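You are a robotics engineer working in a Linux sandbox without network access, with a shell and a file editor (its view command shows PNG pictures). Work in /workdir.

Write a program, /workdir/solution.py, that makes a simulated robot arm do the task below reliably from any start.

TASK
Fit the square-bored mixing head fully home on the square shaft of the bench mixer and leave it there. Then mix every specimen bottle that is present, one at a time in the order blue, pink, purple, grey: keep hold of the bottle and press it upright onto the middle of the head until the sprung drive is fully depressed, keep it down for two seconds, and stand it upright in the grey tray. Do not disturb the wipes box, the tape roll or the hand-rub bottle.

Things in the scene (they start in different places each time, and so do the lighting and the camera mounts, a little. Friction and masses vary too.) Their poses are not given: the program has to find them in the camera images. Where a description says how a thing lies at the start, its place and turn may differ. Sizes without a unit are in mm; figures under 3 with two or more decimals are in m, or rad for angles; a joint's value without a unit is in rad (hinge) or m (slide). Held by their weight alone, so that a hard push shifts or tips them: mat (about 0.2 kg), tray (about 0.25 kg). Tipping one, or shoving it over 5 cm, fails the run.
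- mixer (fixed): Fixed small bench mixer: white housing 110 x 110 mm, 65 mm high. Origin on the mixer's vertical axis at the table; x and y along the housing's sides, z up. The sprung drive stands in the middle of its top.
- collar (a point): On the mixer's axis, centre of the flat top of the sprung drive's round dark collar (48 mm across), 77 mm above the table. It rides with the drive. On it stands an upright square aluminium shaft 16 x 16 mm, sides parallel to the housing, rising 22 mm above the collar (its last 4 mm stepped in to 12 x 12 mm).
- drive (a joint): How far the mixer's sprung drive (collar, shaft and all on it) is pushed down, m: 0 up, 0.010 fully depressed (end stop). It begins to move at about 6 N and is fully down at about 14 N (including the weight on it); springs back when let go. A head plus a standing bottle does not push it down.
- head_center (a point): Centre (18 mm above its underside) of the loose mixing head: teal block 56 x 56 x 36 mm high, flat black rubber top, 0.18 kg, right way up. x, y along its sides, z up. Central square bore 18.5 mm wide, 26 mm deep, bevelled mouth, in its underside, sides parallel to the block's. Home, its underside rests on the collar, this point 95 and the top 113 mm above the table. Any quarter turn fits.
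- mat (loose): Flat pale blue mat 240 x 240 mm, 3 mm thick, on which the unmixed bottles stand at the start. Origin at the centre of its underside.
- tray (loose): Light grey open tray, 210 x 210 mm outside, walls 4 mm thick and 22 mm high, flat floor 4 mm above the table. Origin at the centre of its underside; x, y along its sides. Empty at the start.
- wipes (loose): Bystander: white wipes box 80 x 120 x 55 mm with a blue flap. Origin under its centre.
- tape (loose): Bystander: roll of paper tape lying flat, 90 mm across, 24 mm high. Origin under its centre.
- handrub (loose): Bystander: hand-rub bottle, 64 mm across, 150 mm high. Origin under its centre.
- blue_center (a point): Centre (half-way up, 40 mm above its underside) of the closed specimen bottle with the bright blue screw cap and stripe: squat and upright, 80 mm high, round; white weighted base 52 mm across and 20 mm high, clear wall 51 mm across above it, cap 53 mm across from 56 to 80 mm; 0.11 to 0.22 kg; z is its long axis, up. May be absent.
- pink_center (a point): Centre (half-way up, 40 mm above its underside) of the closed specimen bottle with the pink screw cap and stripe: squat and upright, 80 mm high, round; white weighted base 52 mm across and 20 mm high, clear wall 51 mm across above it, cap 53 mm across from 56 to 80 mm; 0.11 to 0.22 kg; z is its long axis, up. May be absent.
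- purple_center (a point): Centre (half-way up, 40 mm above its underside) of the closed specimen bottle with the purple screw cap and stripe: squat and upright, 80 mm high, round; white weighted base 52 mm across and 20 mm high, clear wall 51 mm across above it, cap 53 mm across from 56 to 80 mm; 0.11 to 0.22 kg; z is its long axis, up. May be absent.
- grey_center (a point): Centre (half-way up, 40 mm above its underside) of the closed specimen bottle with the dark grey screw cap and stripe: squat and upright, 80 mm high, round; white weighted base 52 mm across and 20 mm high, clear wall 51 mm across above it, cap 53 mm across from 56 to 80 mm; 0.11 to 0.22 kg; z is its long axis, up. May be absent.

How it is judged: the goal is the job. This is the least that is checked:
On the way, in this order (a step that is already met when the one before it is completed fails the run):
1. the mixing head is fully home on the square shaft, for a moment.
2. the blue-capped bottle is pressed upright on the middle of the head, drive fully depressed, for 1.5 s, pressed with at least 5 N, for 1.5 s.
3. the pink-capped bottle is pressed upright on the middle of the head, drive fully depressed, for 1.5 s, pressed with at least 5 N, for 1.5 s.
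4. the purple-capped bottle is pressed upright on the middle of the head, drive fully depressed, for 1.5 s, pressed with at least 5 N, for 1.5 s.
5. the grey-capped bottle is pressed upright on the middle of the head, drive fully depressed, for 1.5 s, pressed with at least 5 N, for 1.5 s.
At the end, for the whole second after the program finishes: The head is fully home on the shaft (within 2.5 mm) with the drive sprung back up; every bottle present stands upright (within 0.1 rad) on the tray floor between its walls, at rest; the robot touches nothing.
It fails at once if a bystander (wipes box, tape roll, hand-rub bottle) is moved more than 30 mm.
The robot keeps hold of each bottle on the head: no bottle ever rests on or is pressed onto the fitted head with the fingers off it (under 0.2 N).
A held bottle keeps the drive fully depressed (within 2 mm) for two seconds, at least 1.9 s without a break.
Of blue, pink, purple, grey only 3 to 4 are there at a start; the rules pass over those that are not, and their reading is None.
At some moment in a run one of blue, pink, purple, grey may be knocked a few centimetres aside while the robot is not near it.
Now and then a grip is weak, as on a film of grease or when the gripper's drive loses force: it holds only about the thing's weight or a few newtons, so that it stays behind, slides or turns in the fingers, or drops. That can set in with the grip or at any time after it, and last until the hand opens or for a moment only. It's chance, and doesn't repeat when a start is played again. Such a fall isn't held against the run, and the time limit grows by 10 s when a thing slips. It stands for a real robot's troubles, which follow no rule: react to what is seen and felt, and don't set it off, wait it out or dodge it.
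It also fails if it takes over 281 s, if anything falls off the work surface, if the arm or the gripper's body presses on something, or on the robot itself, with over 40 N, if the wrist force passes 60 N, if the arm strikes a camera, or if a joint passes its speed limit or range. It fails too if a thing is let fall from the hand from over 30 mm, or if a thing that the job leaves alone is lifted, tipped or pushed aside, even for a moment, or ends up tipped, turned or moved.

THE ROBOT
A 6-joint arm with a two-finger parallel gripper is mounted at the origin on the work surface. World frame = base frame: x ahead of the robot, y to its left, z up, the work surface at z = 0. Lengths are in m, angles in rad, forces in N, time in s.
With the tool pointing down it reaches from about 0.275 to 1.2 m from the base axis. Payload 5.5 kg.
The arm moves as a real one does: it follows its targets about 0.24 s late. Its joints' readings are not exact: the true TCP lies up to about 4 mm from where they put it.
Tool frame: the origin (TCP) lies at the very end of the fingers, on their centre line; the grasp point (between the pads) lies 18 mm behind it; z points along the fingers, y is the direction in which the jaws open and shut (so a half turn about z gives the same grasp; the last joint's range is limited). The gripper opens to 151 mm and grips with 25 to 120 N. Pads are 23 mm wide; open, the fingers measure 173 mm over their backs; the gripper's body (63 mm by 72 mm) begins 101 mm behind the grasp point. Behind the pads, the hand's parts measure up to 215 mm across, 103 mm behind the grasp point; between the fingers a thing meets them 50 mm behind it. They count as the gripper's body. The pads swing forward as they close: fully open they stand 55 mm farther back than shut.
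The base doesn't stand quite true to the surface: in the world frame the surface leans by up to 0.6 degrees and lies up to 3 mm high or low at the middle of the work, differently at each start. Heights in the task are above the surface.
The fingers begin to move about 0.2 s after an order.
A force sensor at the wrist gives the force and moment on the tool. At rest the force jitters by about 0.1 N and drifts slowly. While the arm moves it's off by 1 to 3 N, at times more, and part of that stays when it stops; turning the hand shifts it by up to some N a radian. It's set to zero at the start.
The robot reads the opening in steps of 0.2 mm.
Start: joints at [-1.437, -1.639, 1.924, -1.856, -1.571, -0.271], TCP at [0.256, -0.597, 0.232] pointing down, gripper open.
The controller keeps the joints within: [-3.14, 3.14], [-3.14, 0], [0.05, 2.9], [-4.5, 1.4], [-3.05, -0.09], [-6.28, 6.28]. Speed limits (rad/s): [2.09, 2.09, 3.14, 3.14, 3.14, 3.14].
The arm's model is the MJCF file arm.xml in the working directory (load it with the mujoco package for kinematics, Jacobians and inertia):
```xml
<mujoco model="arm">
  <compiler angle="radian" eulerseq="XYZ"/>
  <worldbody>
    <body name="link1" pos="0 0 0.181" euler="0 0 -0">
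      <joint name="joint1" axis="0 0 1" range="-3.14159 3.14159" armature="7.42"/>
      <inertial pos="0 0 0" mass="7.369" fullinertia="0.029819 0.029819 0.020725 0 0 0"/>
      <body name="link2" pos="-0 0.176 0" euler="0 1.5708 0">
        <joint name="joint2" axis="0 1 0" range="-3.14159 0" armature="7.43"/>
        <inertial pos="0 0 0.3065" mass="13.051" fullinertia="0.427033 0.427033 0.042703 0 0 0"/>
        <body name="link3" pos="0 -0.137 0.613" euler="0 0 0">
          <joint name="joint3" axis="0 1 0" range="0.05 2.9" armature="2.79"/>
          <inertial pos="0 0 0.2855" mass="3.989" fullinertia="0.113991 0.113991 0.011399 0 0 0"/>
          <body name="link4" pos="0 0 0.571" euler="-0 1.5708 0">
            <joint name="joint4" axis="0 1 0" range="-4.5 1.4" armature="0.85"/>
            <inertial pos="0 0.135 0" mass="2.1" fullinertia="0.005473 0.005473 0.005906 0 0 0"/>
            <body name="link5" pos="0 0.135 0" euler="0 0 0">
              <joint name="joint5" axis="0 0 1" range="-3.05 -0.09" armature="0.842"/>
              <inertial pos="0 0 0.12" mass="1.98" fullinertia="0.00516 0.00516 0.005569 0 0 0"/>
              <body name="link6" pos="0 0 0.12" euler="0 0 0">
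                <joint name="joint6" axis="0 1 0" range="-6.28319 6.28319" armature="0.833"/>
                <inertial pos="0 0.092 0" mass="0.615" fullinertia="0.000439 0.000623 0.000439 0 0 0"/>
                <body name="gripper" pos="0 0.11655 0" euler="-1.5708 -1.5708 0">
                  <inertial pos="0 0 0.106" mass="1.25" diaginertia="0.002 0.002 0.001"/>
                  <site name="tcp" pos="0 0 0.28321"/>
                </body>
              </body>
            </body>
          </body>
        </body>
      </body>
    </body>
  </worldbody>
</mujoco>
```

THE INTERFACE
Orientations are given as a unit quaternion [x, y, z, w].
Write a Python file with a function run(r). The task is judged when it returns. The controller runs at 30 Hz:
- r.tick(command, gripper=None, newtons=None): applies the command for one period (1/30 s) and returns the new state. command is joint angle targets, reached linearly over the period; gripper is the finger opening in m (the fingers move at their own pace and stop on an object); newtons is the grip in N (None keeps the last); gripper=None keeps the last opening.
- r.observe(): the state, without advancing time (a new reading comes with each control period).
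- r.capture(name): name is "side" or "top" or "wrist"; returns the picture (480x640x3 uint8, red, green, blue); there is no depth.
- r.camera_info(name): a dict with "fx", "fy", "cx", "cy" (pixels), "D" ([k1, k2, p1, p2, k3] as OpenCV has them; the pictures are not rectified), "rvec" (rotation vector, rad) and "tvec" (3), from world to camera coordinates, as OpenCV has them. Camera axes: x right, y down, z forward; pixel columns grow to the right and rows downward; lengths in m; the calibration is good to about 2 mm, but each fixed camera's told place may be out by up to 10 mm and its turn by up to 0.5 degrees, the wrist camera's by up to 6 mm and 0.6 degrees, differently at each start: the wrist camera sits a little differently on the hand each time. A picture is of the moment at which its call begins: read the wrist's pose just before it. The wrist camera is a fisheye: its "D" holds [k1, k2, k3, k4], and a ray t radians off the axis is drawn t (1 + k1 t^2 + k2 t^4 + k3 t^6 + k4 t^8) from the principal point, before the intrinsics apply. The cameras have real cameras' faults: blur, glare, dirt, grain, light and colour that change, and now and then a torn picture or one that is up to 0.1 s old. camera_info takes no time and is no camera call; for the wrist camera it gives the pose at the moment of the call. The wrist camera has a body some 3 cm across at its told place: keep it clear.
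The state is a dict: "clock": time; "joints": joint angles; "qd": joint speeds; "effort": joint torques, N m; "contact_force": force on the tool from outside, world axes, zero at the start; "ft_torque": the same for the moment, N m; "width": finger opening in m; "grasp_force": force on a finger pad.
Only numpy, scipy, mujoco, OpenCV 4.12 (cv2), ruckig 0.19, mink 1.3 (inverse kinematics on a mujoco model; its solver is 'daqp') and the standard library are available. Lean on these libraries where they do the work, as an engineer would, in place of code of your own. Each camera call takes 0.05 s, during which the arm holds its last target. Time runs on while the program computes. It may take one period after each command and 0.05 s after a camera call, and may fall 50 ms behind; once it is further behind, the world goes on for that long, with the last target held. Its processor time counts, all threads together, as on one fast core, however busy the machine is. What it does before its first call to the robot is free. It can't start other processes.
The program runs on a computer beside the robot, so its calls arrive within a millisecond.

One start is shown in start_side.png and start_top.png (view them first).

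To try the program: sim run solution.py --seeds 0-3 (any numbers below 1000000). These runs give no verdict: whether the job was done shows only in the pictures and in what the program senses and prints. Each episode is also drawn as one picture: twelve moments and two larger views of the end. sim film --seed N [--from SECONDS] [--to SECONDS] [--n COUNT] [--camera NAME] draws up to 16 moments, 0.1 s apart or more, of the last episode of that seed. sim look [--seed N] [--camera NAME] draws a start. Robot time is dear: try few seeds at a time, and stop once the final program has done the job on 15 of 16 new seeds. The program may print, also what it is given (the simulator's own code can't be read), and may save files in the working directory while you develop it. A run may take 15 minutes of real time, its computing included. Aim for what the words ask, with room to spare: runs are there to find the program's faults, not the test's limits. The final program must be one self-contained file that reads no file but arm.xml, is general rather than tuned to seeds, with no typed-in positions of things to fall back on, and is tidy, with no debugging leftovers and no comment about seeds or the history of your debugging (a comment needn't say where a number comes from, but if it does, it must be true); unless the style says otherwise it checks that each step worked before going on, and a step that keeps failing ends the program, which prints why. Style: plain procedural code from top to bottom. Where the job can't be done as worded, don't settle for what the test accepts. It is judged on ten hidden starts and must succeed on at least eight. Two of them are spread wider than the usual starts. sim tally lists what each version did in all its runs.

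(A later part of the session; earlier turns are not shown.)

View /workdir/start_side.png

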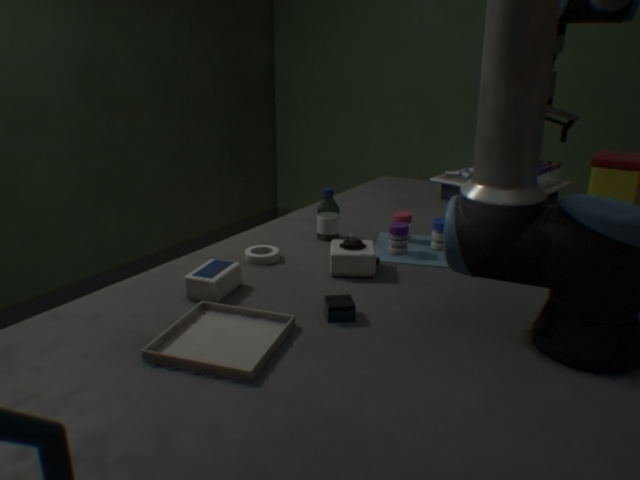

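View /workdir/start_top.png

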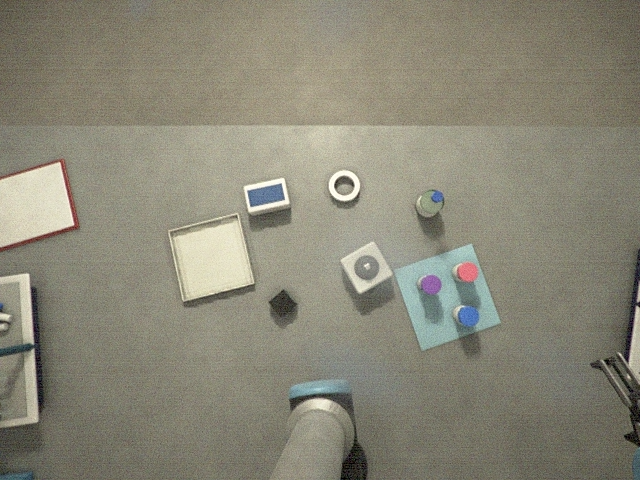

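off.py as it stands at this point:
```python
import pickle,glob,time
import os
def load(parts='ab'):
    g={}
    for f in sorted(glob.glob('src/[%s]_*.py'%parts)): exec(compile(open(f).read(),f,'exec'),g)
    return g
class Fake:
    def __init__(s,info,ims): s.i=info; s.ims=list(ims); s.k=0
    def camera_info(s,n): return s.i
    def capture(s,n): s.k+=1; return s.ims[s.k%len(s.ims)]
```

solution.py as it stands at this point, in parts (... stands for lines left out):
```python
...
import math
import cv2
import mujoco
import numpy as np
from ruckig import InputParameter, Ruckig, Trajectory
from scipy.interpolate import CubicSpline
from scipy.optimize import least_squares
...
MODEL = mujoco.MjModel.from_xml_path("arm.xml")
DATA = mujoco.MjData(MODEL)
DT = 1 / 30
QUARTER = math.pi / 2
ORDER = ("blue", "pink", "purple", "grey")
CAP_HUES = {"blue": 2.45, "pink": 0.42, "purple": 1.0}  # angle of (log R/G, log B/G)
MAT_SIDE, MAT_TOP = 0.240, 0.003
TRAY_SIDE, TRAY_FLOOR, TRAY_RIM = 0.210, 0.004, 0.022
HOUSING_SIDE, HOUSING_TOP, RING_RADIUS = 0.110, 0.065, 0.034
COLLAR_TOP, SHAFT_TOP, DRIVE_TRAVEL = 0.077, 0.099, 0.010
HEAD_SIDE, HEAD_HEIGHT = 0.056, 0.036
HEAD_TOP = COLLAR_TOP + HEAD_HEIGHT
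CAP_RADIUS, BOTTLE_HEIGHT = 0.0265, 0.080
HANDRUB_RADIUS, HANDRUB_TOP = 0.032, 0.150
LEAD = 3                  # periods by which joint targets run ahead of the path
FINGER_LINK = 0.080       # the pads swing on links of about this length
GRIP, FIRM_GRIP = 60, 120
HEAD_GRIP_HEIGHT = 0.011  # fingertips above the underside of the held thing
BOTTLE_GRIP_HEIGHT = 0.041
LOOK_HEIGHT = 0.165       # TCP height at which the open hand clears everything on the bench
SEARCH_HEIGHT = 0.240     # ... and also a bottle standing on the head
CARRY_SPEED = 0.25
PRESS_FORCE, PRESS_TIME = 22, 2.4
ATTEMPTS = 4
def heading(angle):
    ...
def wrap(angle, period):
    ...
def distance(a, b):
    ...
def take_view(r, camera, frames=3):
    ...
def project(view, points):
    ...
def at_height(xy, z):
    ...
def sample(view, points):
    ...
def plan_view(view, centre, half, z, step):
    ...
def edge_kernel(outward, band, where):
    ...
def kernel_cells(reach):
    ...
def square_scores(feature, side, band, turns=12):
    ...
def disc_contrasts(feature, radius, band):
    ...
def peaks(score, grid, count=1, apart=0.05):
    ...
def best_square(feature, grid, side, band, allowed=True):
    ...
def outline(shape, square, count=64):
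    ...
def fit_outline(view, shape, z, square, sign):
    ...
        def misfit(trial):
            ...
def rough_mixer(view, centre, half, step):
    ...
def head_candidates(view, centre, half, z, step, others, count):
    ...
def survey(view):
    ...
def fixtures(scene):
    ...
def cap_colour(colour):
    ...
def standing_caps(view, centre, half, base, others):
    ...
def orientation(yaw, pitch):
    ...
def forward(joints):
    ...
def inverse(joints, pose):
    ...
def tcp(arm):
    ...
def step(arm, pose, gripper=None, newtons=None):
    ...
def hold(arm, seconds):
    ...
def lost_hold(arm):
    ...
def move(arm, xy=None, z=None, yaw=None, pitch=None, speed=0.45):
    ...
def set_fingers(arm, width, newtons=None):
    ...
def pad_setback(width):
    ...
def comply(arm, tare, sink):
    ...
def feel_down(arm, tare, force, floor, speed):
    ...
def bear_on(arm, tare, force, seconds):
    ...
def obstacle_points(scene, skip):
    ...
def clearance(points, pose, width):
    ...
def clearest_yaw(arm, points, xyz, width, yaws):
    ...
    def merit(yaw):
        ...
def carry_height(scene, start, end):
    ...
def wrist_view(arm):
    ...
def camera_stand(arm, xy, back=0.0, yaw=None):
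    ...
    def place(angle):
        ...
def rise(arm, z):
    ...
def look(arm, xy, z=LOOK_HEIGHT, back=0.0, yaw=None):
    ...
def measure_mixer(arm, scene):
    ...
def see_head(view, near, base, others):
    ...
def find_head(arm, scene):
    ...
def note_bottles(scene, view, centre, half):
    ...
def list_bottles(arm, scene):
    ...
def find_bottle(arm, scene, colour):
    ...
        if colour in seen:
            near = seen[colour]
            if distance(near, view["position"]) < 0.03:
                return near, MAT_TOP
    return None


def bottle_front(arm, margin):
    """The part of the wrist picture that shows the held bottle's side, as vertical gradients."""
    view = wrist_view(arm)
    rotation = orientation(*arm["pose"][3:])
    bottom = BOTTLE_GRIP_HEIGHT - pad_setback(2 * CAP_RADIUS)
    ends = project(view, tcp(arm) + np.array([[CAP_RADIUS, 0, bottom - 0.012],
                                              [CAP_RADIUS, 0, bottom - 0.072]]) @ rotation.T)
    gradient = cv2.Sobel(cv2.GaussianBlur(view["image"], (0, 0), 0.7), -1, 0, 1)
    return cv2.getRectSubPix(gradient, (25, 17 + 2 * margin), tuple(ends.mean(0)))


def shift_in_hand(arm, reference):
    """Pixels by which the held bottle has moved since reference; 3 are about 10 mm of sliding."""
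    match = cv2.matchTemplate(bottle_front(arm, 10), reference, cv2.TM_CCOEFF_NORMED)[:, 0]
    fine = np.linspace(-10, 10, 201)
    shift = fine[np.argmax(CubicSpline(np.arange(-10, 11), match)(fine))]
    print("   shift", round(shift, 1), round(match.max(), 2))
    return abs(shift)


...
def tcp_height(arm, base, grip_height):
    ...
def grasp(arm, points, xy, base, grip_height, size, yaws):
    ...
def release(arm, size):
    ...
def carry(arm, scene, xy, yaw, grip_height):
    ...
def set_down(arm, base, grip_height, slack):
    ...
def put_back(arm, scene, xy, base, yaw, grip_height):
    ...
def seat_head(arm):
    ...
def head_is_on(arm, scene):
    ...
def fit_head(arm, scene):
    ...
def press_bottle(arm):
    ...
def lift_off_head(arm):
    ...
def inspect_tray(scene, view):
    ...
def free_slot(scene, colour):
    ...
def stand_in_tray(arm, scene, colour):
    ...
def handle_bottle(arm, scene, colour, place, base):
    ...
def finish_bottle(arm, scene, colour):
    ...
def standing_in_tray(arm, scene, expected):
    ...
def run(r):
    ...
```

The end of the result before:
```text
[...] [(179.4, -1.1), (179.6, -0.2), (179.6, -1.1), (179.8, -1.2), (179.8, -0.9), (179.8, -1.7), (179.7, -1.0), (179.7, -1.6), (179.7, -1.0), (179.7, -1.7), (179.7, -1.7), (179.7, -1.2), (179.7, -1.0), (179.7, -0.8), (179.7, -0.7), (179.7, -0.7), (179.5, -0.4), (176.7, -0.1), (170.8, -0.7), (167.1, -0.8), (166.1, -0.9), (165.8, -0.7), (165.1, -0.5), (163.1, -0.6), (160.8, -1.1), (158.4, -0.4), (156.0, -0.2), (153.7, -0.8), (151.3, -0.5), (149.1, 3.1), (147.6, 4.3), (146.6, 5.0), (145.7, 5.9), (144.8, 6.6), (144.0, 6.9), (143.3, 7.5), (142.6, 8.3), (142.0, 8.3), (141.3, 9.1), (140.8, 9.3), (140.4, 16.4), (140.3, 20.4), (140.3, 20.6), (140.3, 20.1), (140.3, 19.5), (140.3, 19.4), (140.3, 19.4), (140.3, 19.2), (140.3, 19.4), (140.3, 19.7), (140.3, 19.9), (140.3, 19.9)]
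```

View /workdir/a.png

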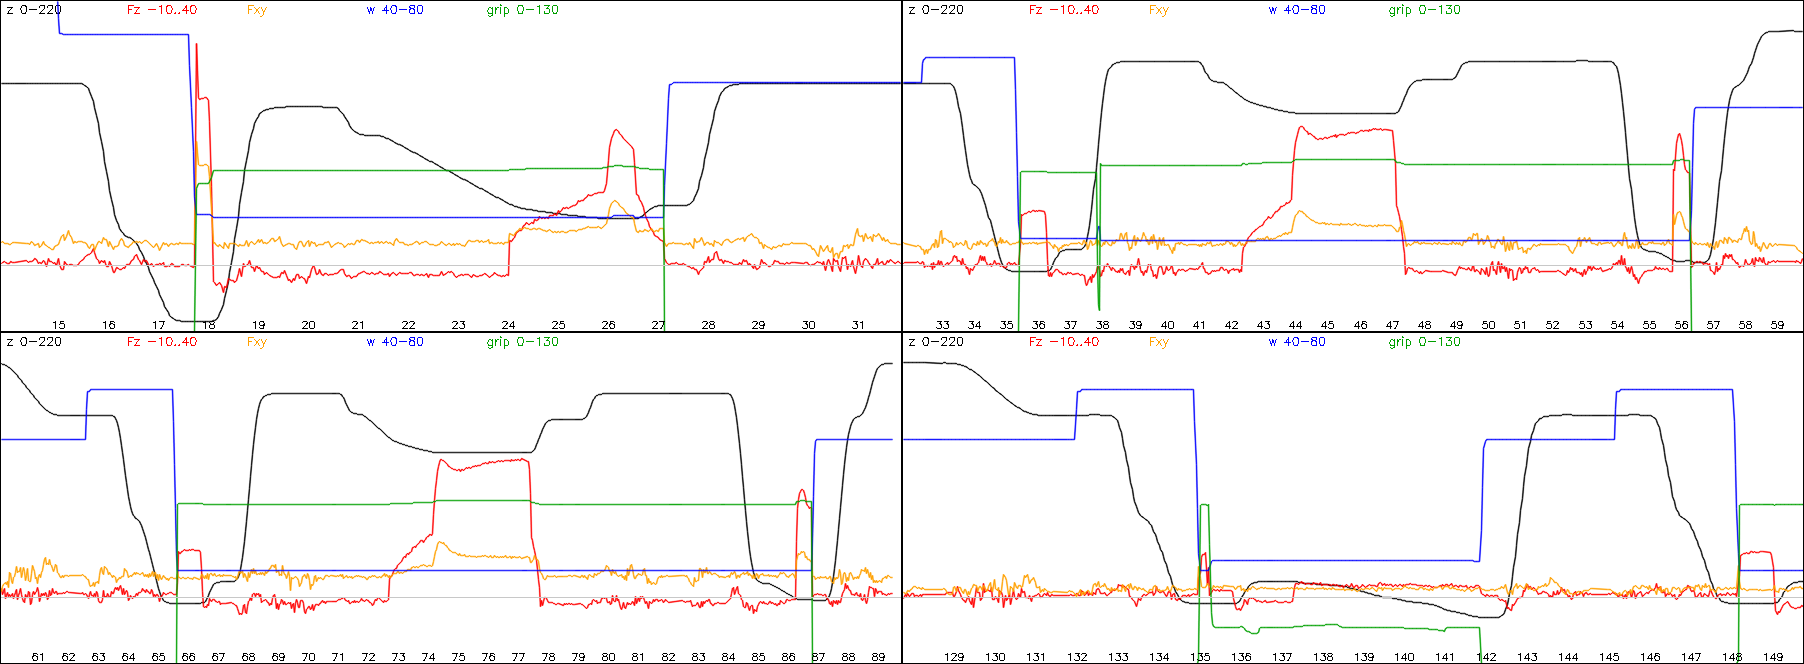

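```bash
cd /workdir; cat > p3.py <<'E'
def _run(r):
    state = r.observe(); position, rotation = forward(state["joints"])
    arm = {"r": r, "state": state, "joints": np.array(state["joints"]), "held width": None,
           "pose": np.array([*position, math.atan2(rotation[1, 0], rotation[0, 0]), 0]),
           "camera offset": np.array([.0908,.0125]), "camera error": np.zeros(2)}
    scene = survey(take_view(r, "top", 7)); scene.update(bottles={}, mixed=[])
    list_bottles(arm, scene); measure_mixer(arm, scene); print(scene)
    spots=[(.42,-.05),(.42,.1),(.55,-.03),None]
    for k,c in enumerate([c for c in ORDER[::-1] if c in scene['bottles']]):
        p,b=find_bottle(arm,scene,c)
        grasp(arm,obstacle_points(scene,c),p,b,BOTTLE_GRIP_HEIGHT,.053,np.arange(36)*math.pi/18)
        if k<3:
            carry(arm,scene,np.array(spots[k]),[0,1.,-1.][k],BOTTLE_GRIP_HEIGHT)
        if k==0:
            set_down(arm,0,BOTTLE_GRIP_HEIGHT,0); arm['held width']=None; set_fingers(arm,.0535); t=hold(arm,.4); z0=tcp(arm)[2]
            print('deep',feel_down(arm,t,19,.001,.012),z0-tcp(arm)[2],arm['state']['width'],arm['state']['grasp_force'],arm['state']['contact_force']-t)
            bear_on(arm,t,20,1); print(z0-tcp(arm)[2],arm['state']['width'],arm['state']['grasp_force']); wrist_view(arm)
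            move(arm,z=.008); set_fingers(arm,0,25); print('w low',arm['state']['width'],arm['state']['grasp_force'])
            set_fingers(arm,.07); move(arm,z=.0365); set_fingers(arm,0,60); move(arm,z=.08)
        if k<3:
            move(arm,z=.07,pitch=.9); move(arm,z=.036); hold(arm,.3); arm['held width']=None; set_fingers(arm,.08); hold(arm,.5); move(arm,z=.2); move(arm,pitch=0)
            look(arm,np.array(spots[k]),LOOK_HEIGHT); hold(arm,1); wrist_view(arm)
        else:
            move(arm,z=.18); n=[0]
            def hook(a,g,f):
                n[0]+=1
                return (.07,None) if n[0]==32 else (g,f)
            HOOK[0]=hook; move(arm,np.array([.36,.0])*0+arm['pose'][:2]+[-.0,-.35*np.sign(p[1])]+np.array([-.1,0])*0,speed=.25); HOOK[0]=None; arm['held width']=None
    look(arm,np.array([.48,0]),SEARCH_HEIGHT,.05,0); look(arm,np.array([.48,0]),.33,.05,2)
E
cat dev.py p3.py > probe3.py; sim run probe3.py --seeds 1
```

```text
seed 1: stopped at 33.27 s: the force at the wrist passed 60 N (33.27 s, 1.37 s of it while the program computed)
  peaks (forces smoothed over 0.04 s; joint_speed as a share of its limit): {'wrist_N': 60.59, 'joint_speed': 1.07}
  printed:
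    {'mixer': array([0.7097, 0.0542, 1.3775]), 'mat': array([ 0.536 , -0.2   ,  0.6545]), 'tray': array([0.532, 0.416, 0.   ]), 'tape': array([0.832, 0.   ]), 'wipes': array([0.744, 0.232]), 'handrub': array([ 0.76 , -0.188]), 'head guesses': [array([0.556 , 0.08  , 1.0472]), array([0.78  , 0.048 , 0.6981]), array([ 0.76  , -0.004 ,  0.8727])], 'bottles': {'blue': array([ 0.515 , -0.2905]), 'pink': array([ 0.5726, -0.1256]), 'purple': array([ 0.6352, -0.2104]), 'grey': array([ 0.5376, -0.2054])}, 'mixed': []}
    deep False 0.03421805336472805 0.053535 0.0 [0.6358 1.1286 4.157 ]
    0.0360710367628827 0.053535 0.0
    w low 0.05031 25.722246681398246
seed 1 drawn, picture: /workdir/pics/film_10_1.png
1 run
```

```bash
cd /workdir; sim film --seed 1 --from 27 --to 33.3 --n 12 --camera side; ls -t pics | head -1
```

View /workdir/pics/film_10_1.png

```text
picture: /workdir/pics/part_0_1.png
part_0_1.png
```

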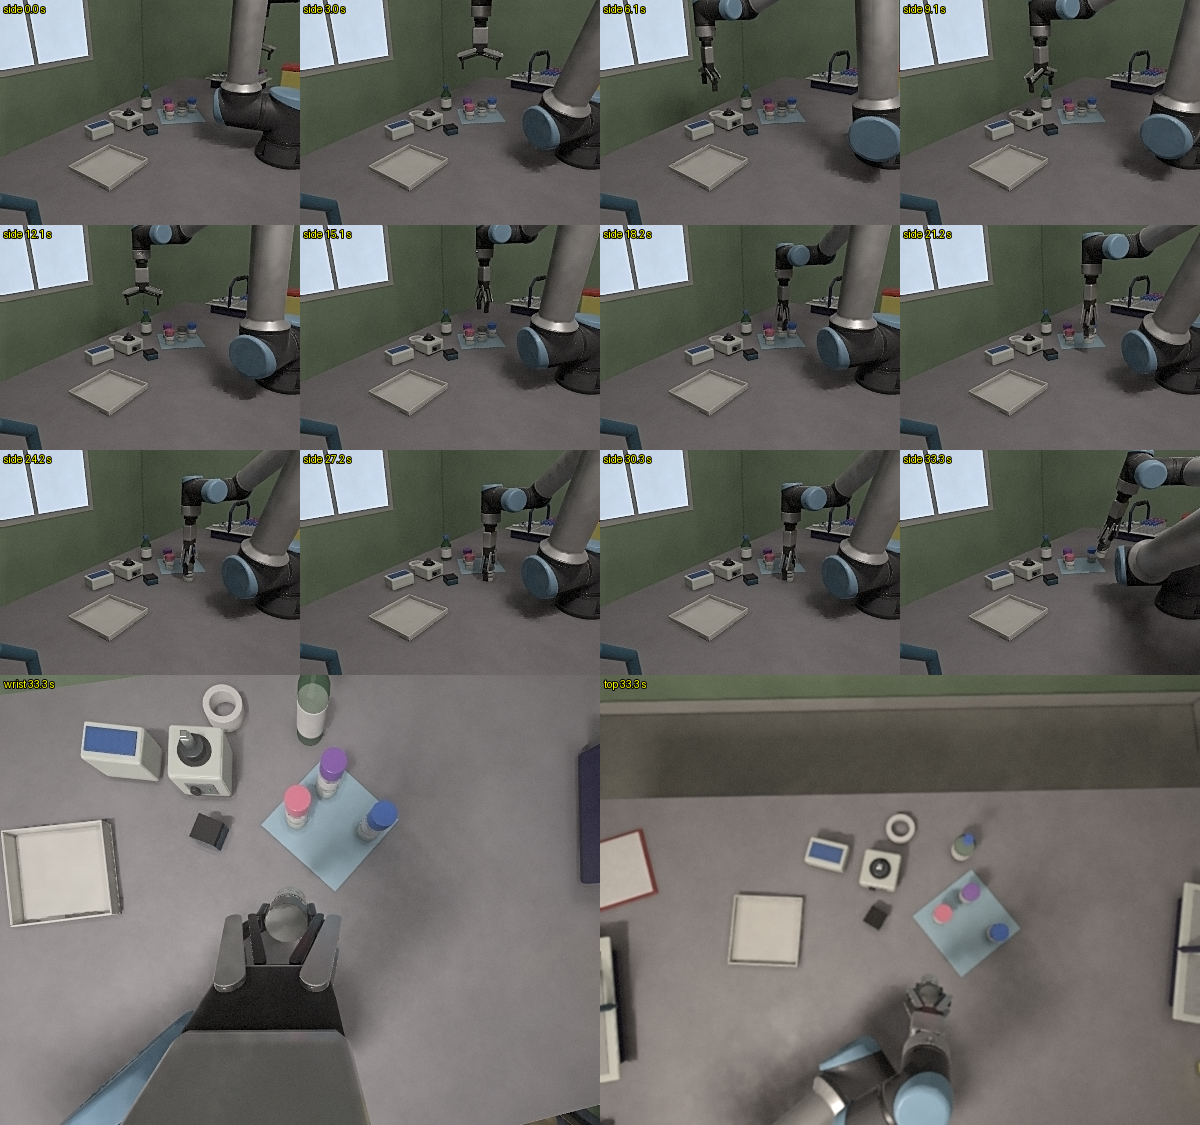

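```bash
cd /workdir; python - <<'E'
s=open('p3.py').read()
a=s.index("        if k==0:"); b=s.index("        if k<3:\n            move(arm,z=.07")
s=s[:a]+s[b:]
s=s.replace("[0,1.,-1.][k]","[1.45,-1.4,1.7][k]").replace("spots=[(.42,-.05),(.42,.1),(.55,-.03),None]","spots=[(.42,-.1),(.42,.16),(.53,.42),None]")
s=s.replace("move(arm,z=.07,pitch=.9); move(arm,z=.036)","move(arm,z=.12,pitch=1.,speed=.3); move(arm,z=.056)")
s=s.replace("move(arm,z=.2); move(arm,pitch=0)","move(arm,z=.2); move(arm,pitch=0,speed=.3)")
open('p3.py','w').write(s)
E
cat dev.py p3.py > probe3.py; sim run probe3.py --seeds 1
cat > show.py <<'E'
import pickle,sys,cv2,numpy as np
R=pickle.load(open(f'data/r_{sys.argv[1]}.pkl','rb')); t0,t1=float(sys.argv[2]),float(sys.argv[3]); pat=sys.argv[4] if len(sys.argv)>4 else ''
T=[]
for tag,t,cam,info,j in R['views']:
    if t0<=t<=t1 and pat in tag:
        im=cv2.imdecode(j,1)[:360,:,::-1].copy(); cv2.putText(im,'%.1f %s'%(t,tag.replace('wrist_view<','')),(4,14),0,.5,(0,0,255)); T.append(im)
T+=[T[0]*0]*(-len(T)%3); cv2.imwrite('a.png',np.vstack([np.hstack(T[i:i+3]) for i in range(0,len(T),3)]))
E
python show.py $(ls -t data | head -1 | sed 's/r_//;s/.pkl//') 20 300 _run
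```

View /workdir/a.png

```text
seed 1: ran (89.52 s, 2.27 s of it while the program computed)
  peaks (forces smoothed over 0.04 s; joint_speed as a share of its limit): {'wrist_N': 10.69, 'joint_speed': 0.58}
  printed:
    {'mixer': array([0.7097, 0.0542, 2.9488]), 'mat': array([ 0.536 , -0.2   ,  0.6545]), 'tray': array([0.532, 0.416, 0.   ]), 'tape': array([0.832, 0.   ]), 'wipes': array([0.744, 0.232]), 'handrub': array([ 0.76 , -0.188]), 'head guesses': [array([0.556 , 0.08  , 1.0472]), array([0.78  , 0.048 , 0.6981]), array([ 0.76  , -0.004 ,  0.8727])], 'bottles': {'purple': array([ 0.6351, -0.2103]), 'pink': array([ 0.5728, -0.1256]), 'blue': array([ 0.5149, -0.2906]), 'grey': array([ 0.5376, -0.2054])}, 'mixed': []}
    data/r_23336064.pkl
seed 1 drawn, picture: /workdir/pics/film_11_1.png
1 run
```

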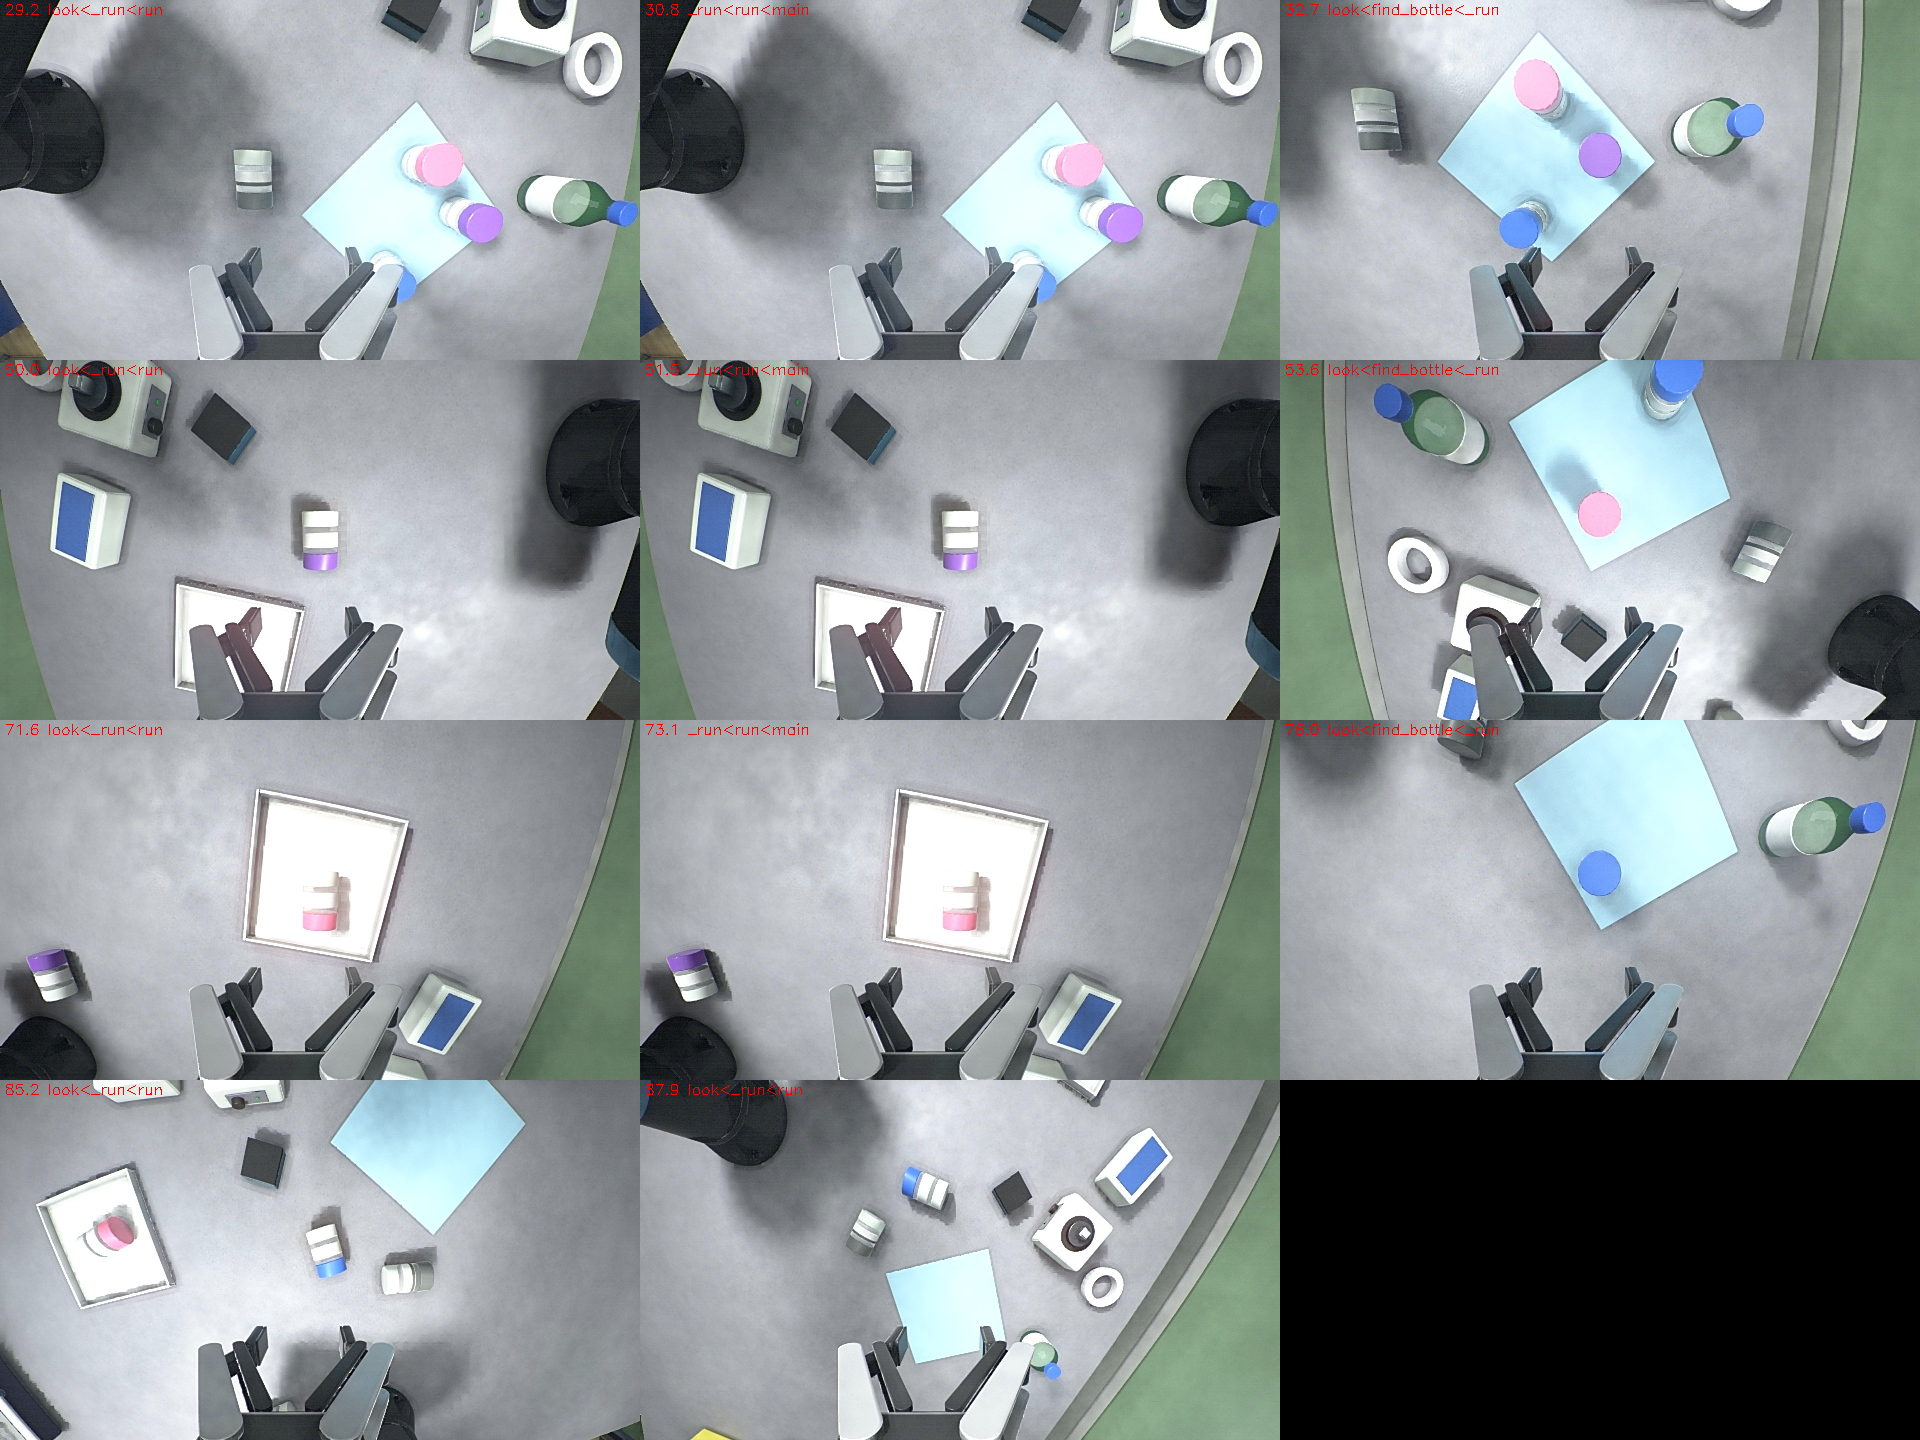

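```bash
cd /workdir; sim film --seed 1 --from 46 --to 89 --n 12 --camera top; python - <<'E'
from off import *
globals().update(load())
R=pickle.load(open('data/r_23336064.pkl','rb')); T=[]
for t0,xy in [(29.2,(.42,-.08)),(50,(.42,.15)),(71.6,(.53,.44)),(85.2,(.45,-.05))]:
    tag,t,cam,info,j=min(R['views'],key=lambda v:abs(v[1]-t0)); v=take_view(Fake(info,[cv2.imdecode(j,1)]),'wrist',1); v['image']=cv2.imdecode(j,1)
    T.append(plan_view(v,xy,.11,.04,.0005)[0][...,::-1])
cv2.imwrite('a.png',np.hstack(T))
E
ls -t pics | head -1
```

View /workdir/a.png

View /workdir/pics/part_1_1.png

```text
picture: /workdir/pics/part_1_1.png
part_1_1.png
```

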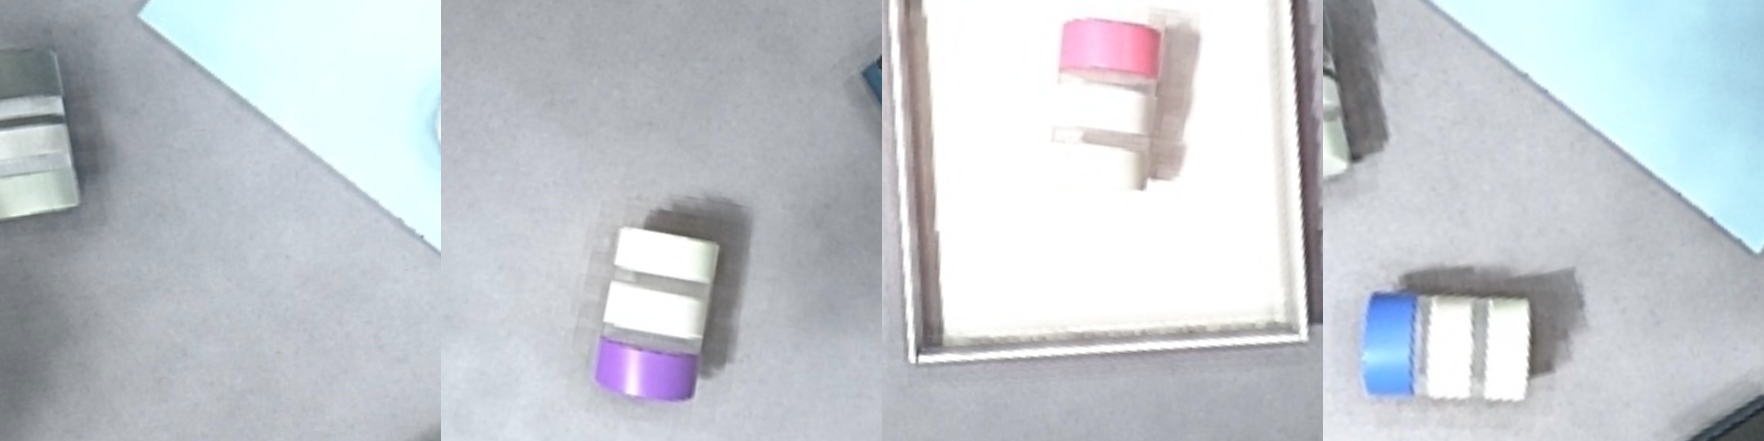

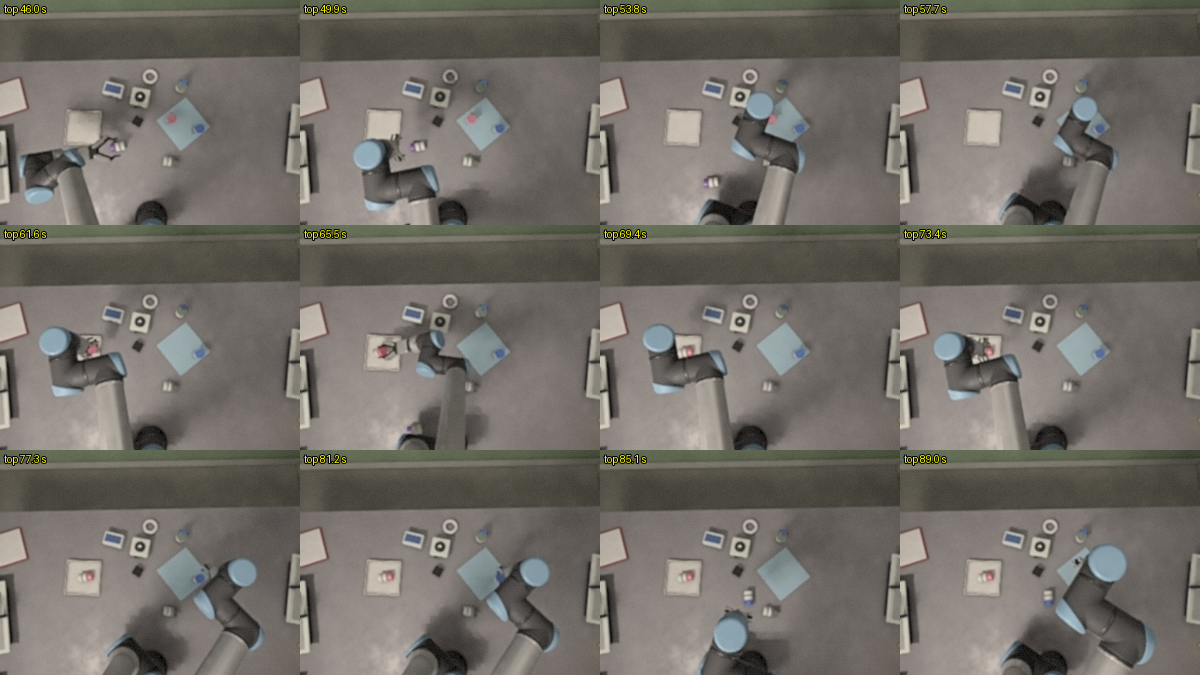

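```bash
cd /workdir; cat >> src/b_vision.py <<'E'


def lying_bottle(view, colour, centre, half, step, others):
    """[x, y, yaw from base to cap] of the best match for a bottle on its side, or None if it is poor."""
    plan, grid = plan_view(view, centre, half, 0.035, step)
    light = plan.mean(-1)
    chroma = plan[..., ::2] - plan[..., 1:2]
    if colour == "grey":
        likeness = -light - np.linalg.norm(chroma, axis=-1)
    else:
        likeness = chroma @ heading(CAP_HUES[colour]) - np.abs(chroma @ heading(CAP_HUES[colour] + QUARTER))
    likeness = likeness.astype(np.float32)
    cells = kernel_cells(0.06 / step) * step * 1000
    yaws = np.arange(0, 2 * math.pi, 40 * step)
    scores = []
    for yaw in yaws:
        along, across = cells @ heading(yaw), cells @ heading(yaw + QUARTER)

        def patch(feature, start, end, left=-20, right=20):
            kernel = ((along >= start) & (along <= end) & (across >= left) & (across <= right)).astype(np.float32)
            return cv2.filter2D(feature, -1, kernel / kernel.sum())

        cap = patch(likeness, 19, 37, -23, 23)
        rims = np.sort([cap - patch(likeness, *where) for where in
                        ((43, 50), (6, 13), (19, 37, 29, 36), (19, 37, -36, -29))], axis=0)
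        white = np.minimum(patch(light, -11, 0), patch(light, -37, -25))
        body = np.minimum(white - patch(light, 19, 37), 3 * (white - patch(light, -20, -15)))
        scores.append(np.minimum(rims[:3].mean(0), 0.3) + np.minimum(body, 0.3)
                      + 2 * np.minimum(np.minimum(body, rims[:2].mean(0)) - 0.05, 0) + 0.1 * rims.mean(0))
    score = np.max(scores, 0)
    for place, radius in others:
        score[distance(grid, place) < radius] = -np.inf
    cell = peaks(score, grid)[0]
    DBG.append(score[cell])
    return np.append(grid[cell], yaws[np.argmax(scores, 0)[cell]]) if score[cell] > -9 else None
DBG=[]
E
cat > t6.py <<'E'
from off import *
globals().update(load())
np.set_printoptions(suppress=True,precision=3,linewidth=200)
R=pickle.load(open('data/r_23336064.pkl','rb')); T=[]
sc=dict(mixer=np.array([.71,.054]),tape=np.array([.832,0]),wipes=np.array([.744,.232]),handrub=np.array([.76,-.188]))
for tag,t,cam,info,j in R['views']:
    if t<20 or 'bottle_front' in tag: continue
    im=cv2.imdecode(j,1); v=take_view(Fake(info,[im]),'wrist',1); im=im[...,::-1].copy(); s=''
    for c,col in zip(ORDER,[(255,0,0),(0,0,255),(255,0,255),(0,255,0)]):
        t0=time.time(); b=lying_bottle(v,c,v['position'][:2],.24,.003,fixtures(sc)); s+=' %s %.2f'%(c,DBG[-1])
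        P=project(v,at_height(b[:2]+np.array([[-.04],[.04]])*heading(b[2]),.035)).astype(int).tolist()
        cv2.arrowedLine(im,P[0],P[1],col,2); cv2.putText(im,'%.2f'%DBG[-1],P[1],0,.6,col,2)
    print(t,s,time.time()-t0); T.append(im[:400])
T+=[T[0]*0]*(-len(T)%3); cv2.imwrite('m1.png',np.vstack([np.hstack(T[i:i+3]) for i in range(0,len(T),3)]))
E
python t6.py; python show.py 22932597 140 200 look; cp a.png b.png; python show.py 23008879 120 130 look; python -c "
import cv2,numpy as np
cv2.imwrite('a.png',np.vstack([cv2.imread('a.png'),cv2.imread('b.png')]))"
```

View /workdir/m1.png

View /workdir/a.png

```text
29.25  blue 0.39 pink 0.23 purple 0.53 grey 0.65 1.2200689315795898
30.8  blue 0.42 pink 0.24 purple 0.53 grey 0.65 1.1635665893554688
32.6833  blue 0.38 pink 0.32 purple 0.44 grey 0.68 1.1923203468322754
49.9667  blue 0.30 pink 0.45 purple 0.64 grey 0.65 1.1676867008209229
51.5167  blue 0.30 pink 0.44 purple 0.64 grey 0.65 1.1723637580871582
53.5667  blue 0.45 pink 0.35 purple 0.37 grey 0.67 1.1183512210845947
71.5833  blue 0.29 pink 0.53 purple 0.32 grey 0.66 1.182387113571167
73.1333  blue 0.32 pink 0.53 purple 0.32 grey 0.66 1.1232702732086182
76.05  blue 0.34 pink 0.26 purple 0.27 grey 0.66 1.208448886871338
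85.1833  blue 0.64 pink 0.25 purple 0.31 grey 0.67 1.2411789894104004
87.9  blue 0.64 pink 0.30 purple 0.35 grey 0.67 1.1375815868377686
```

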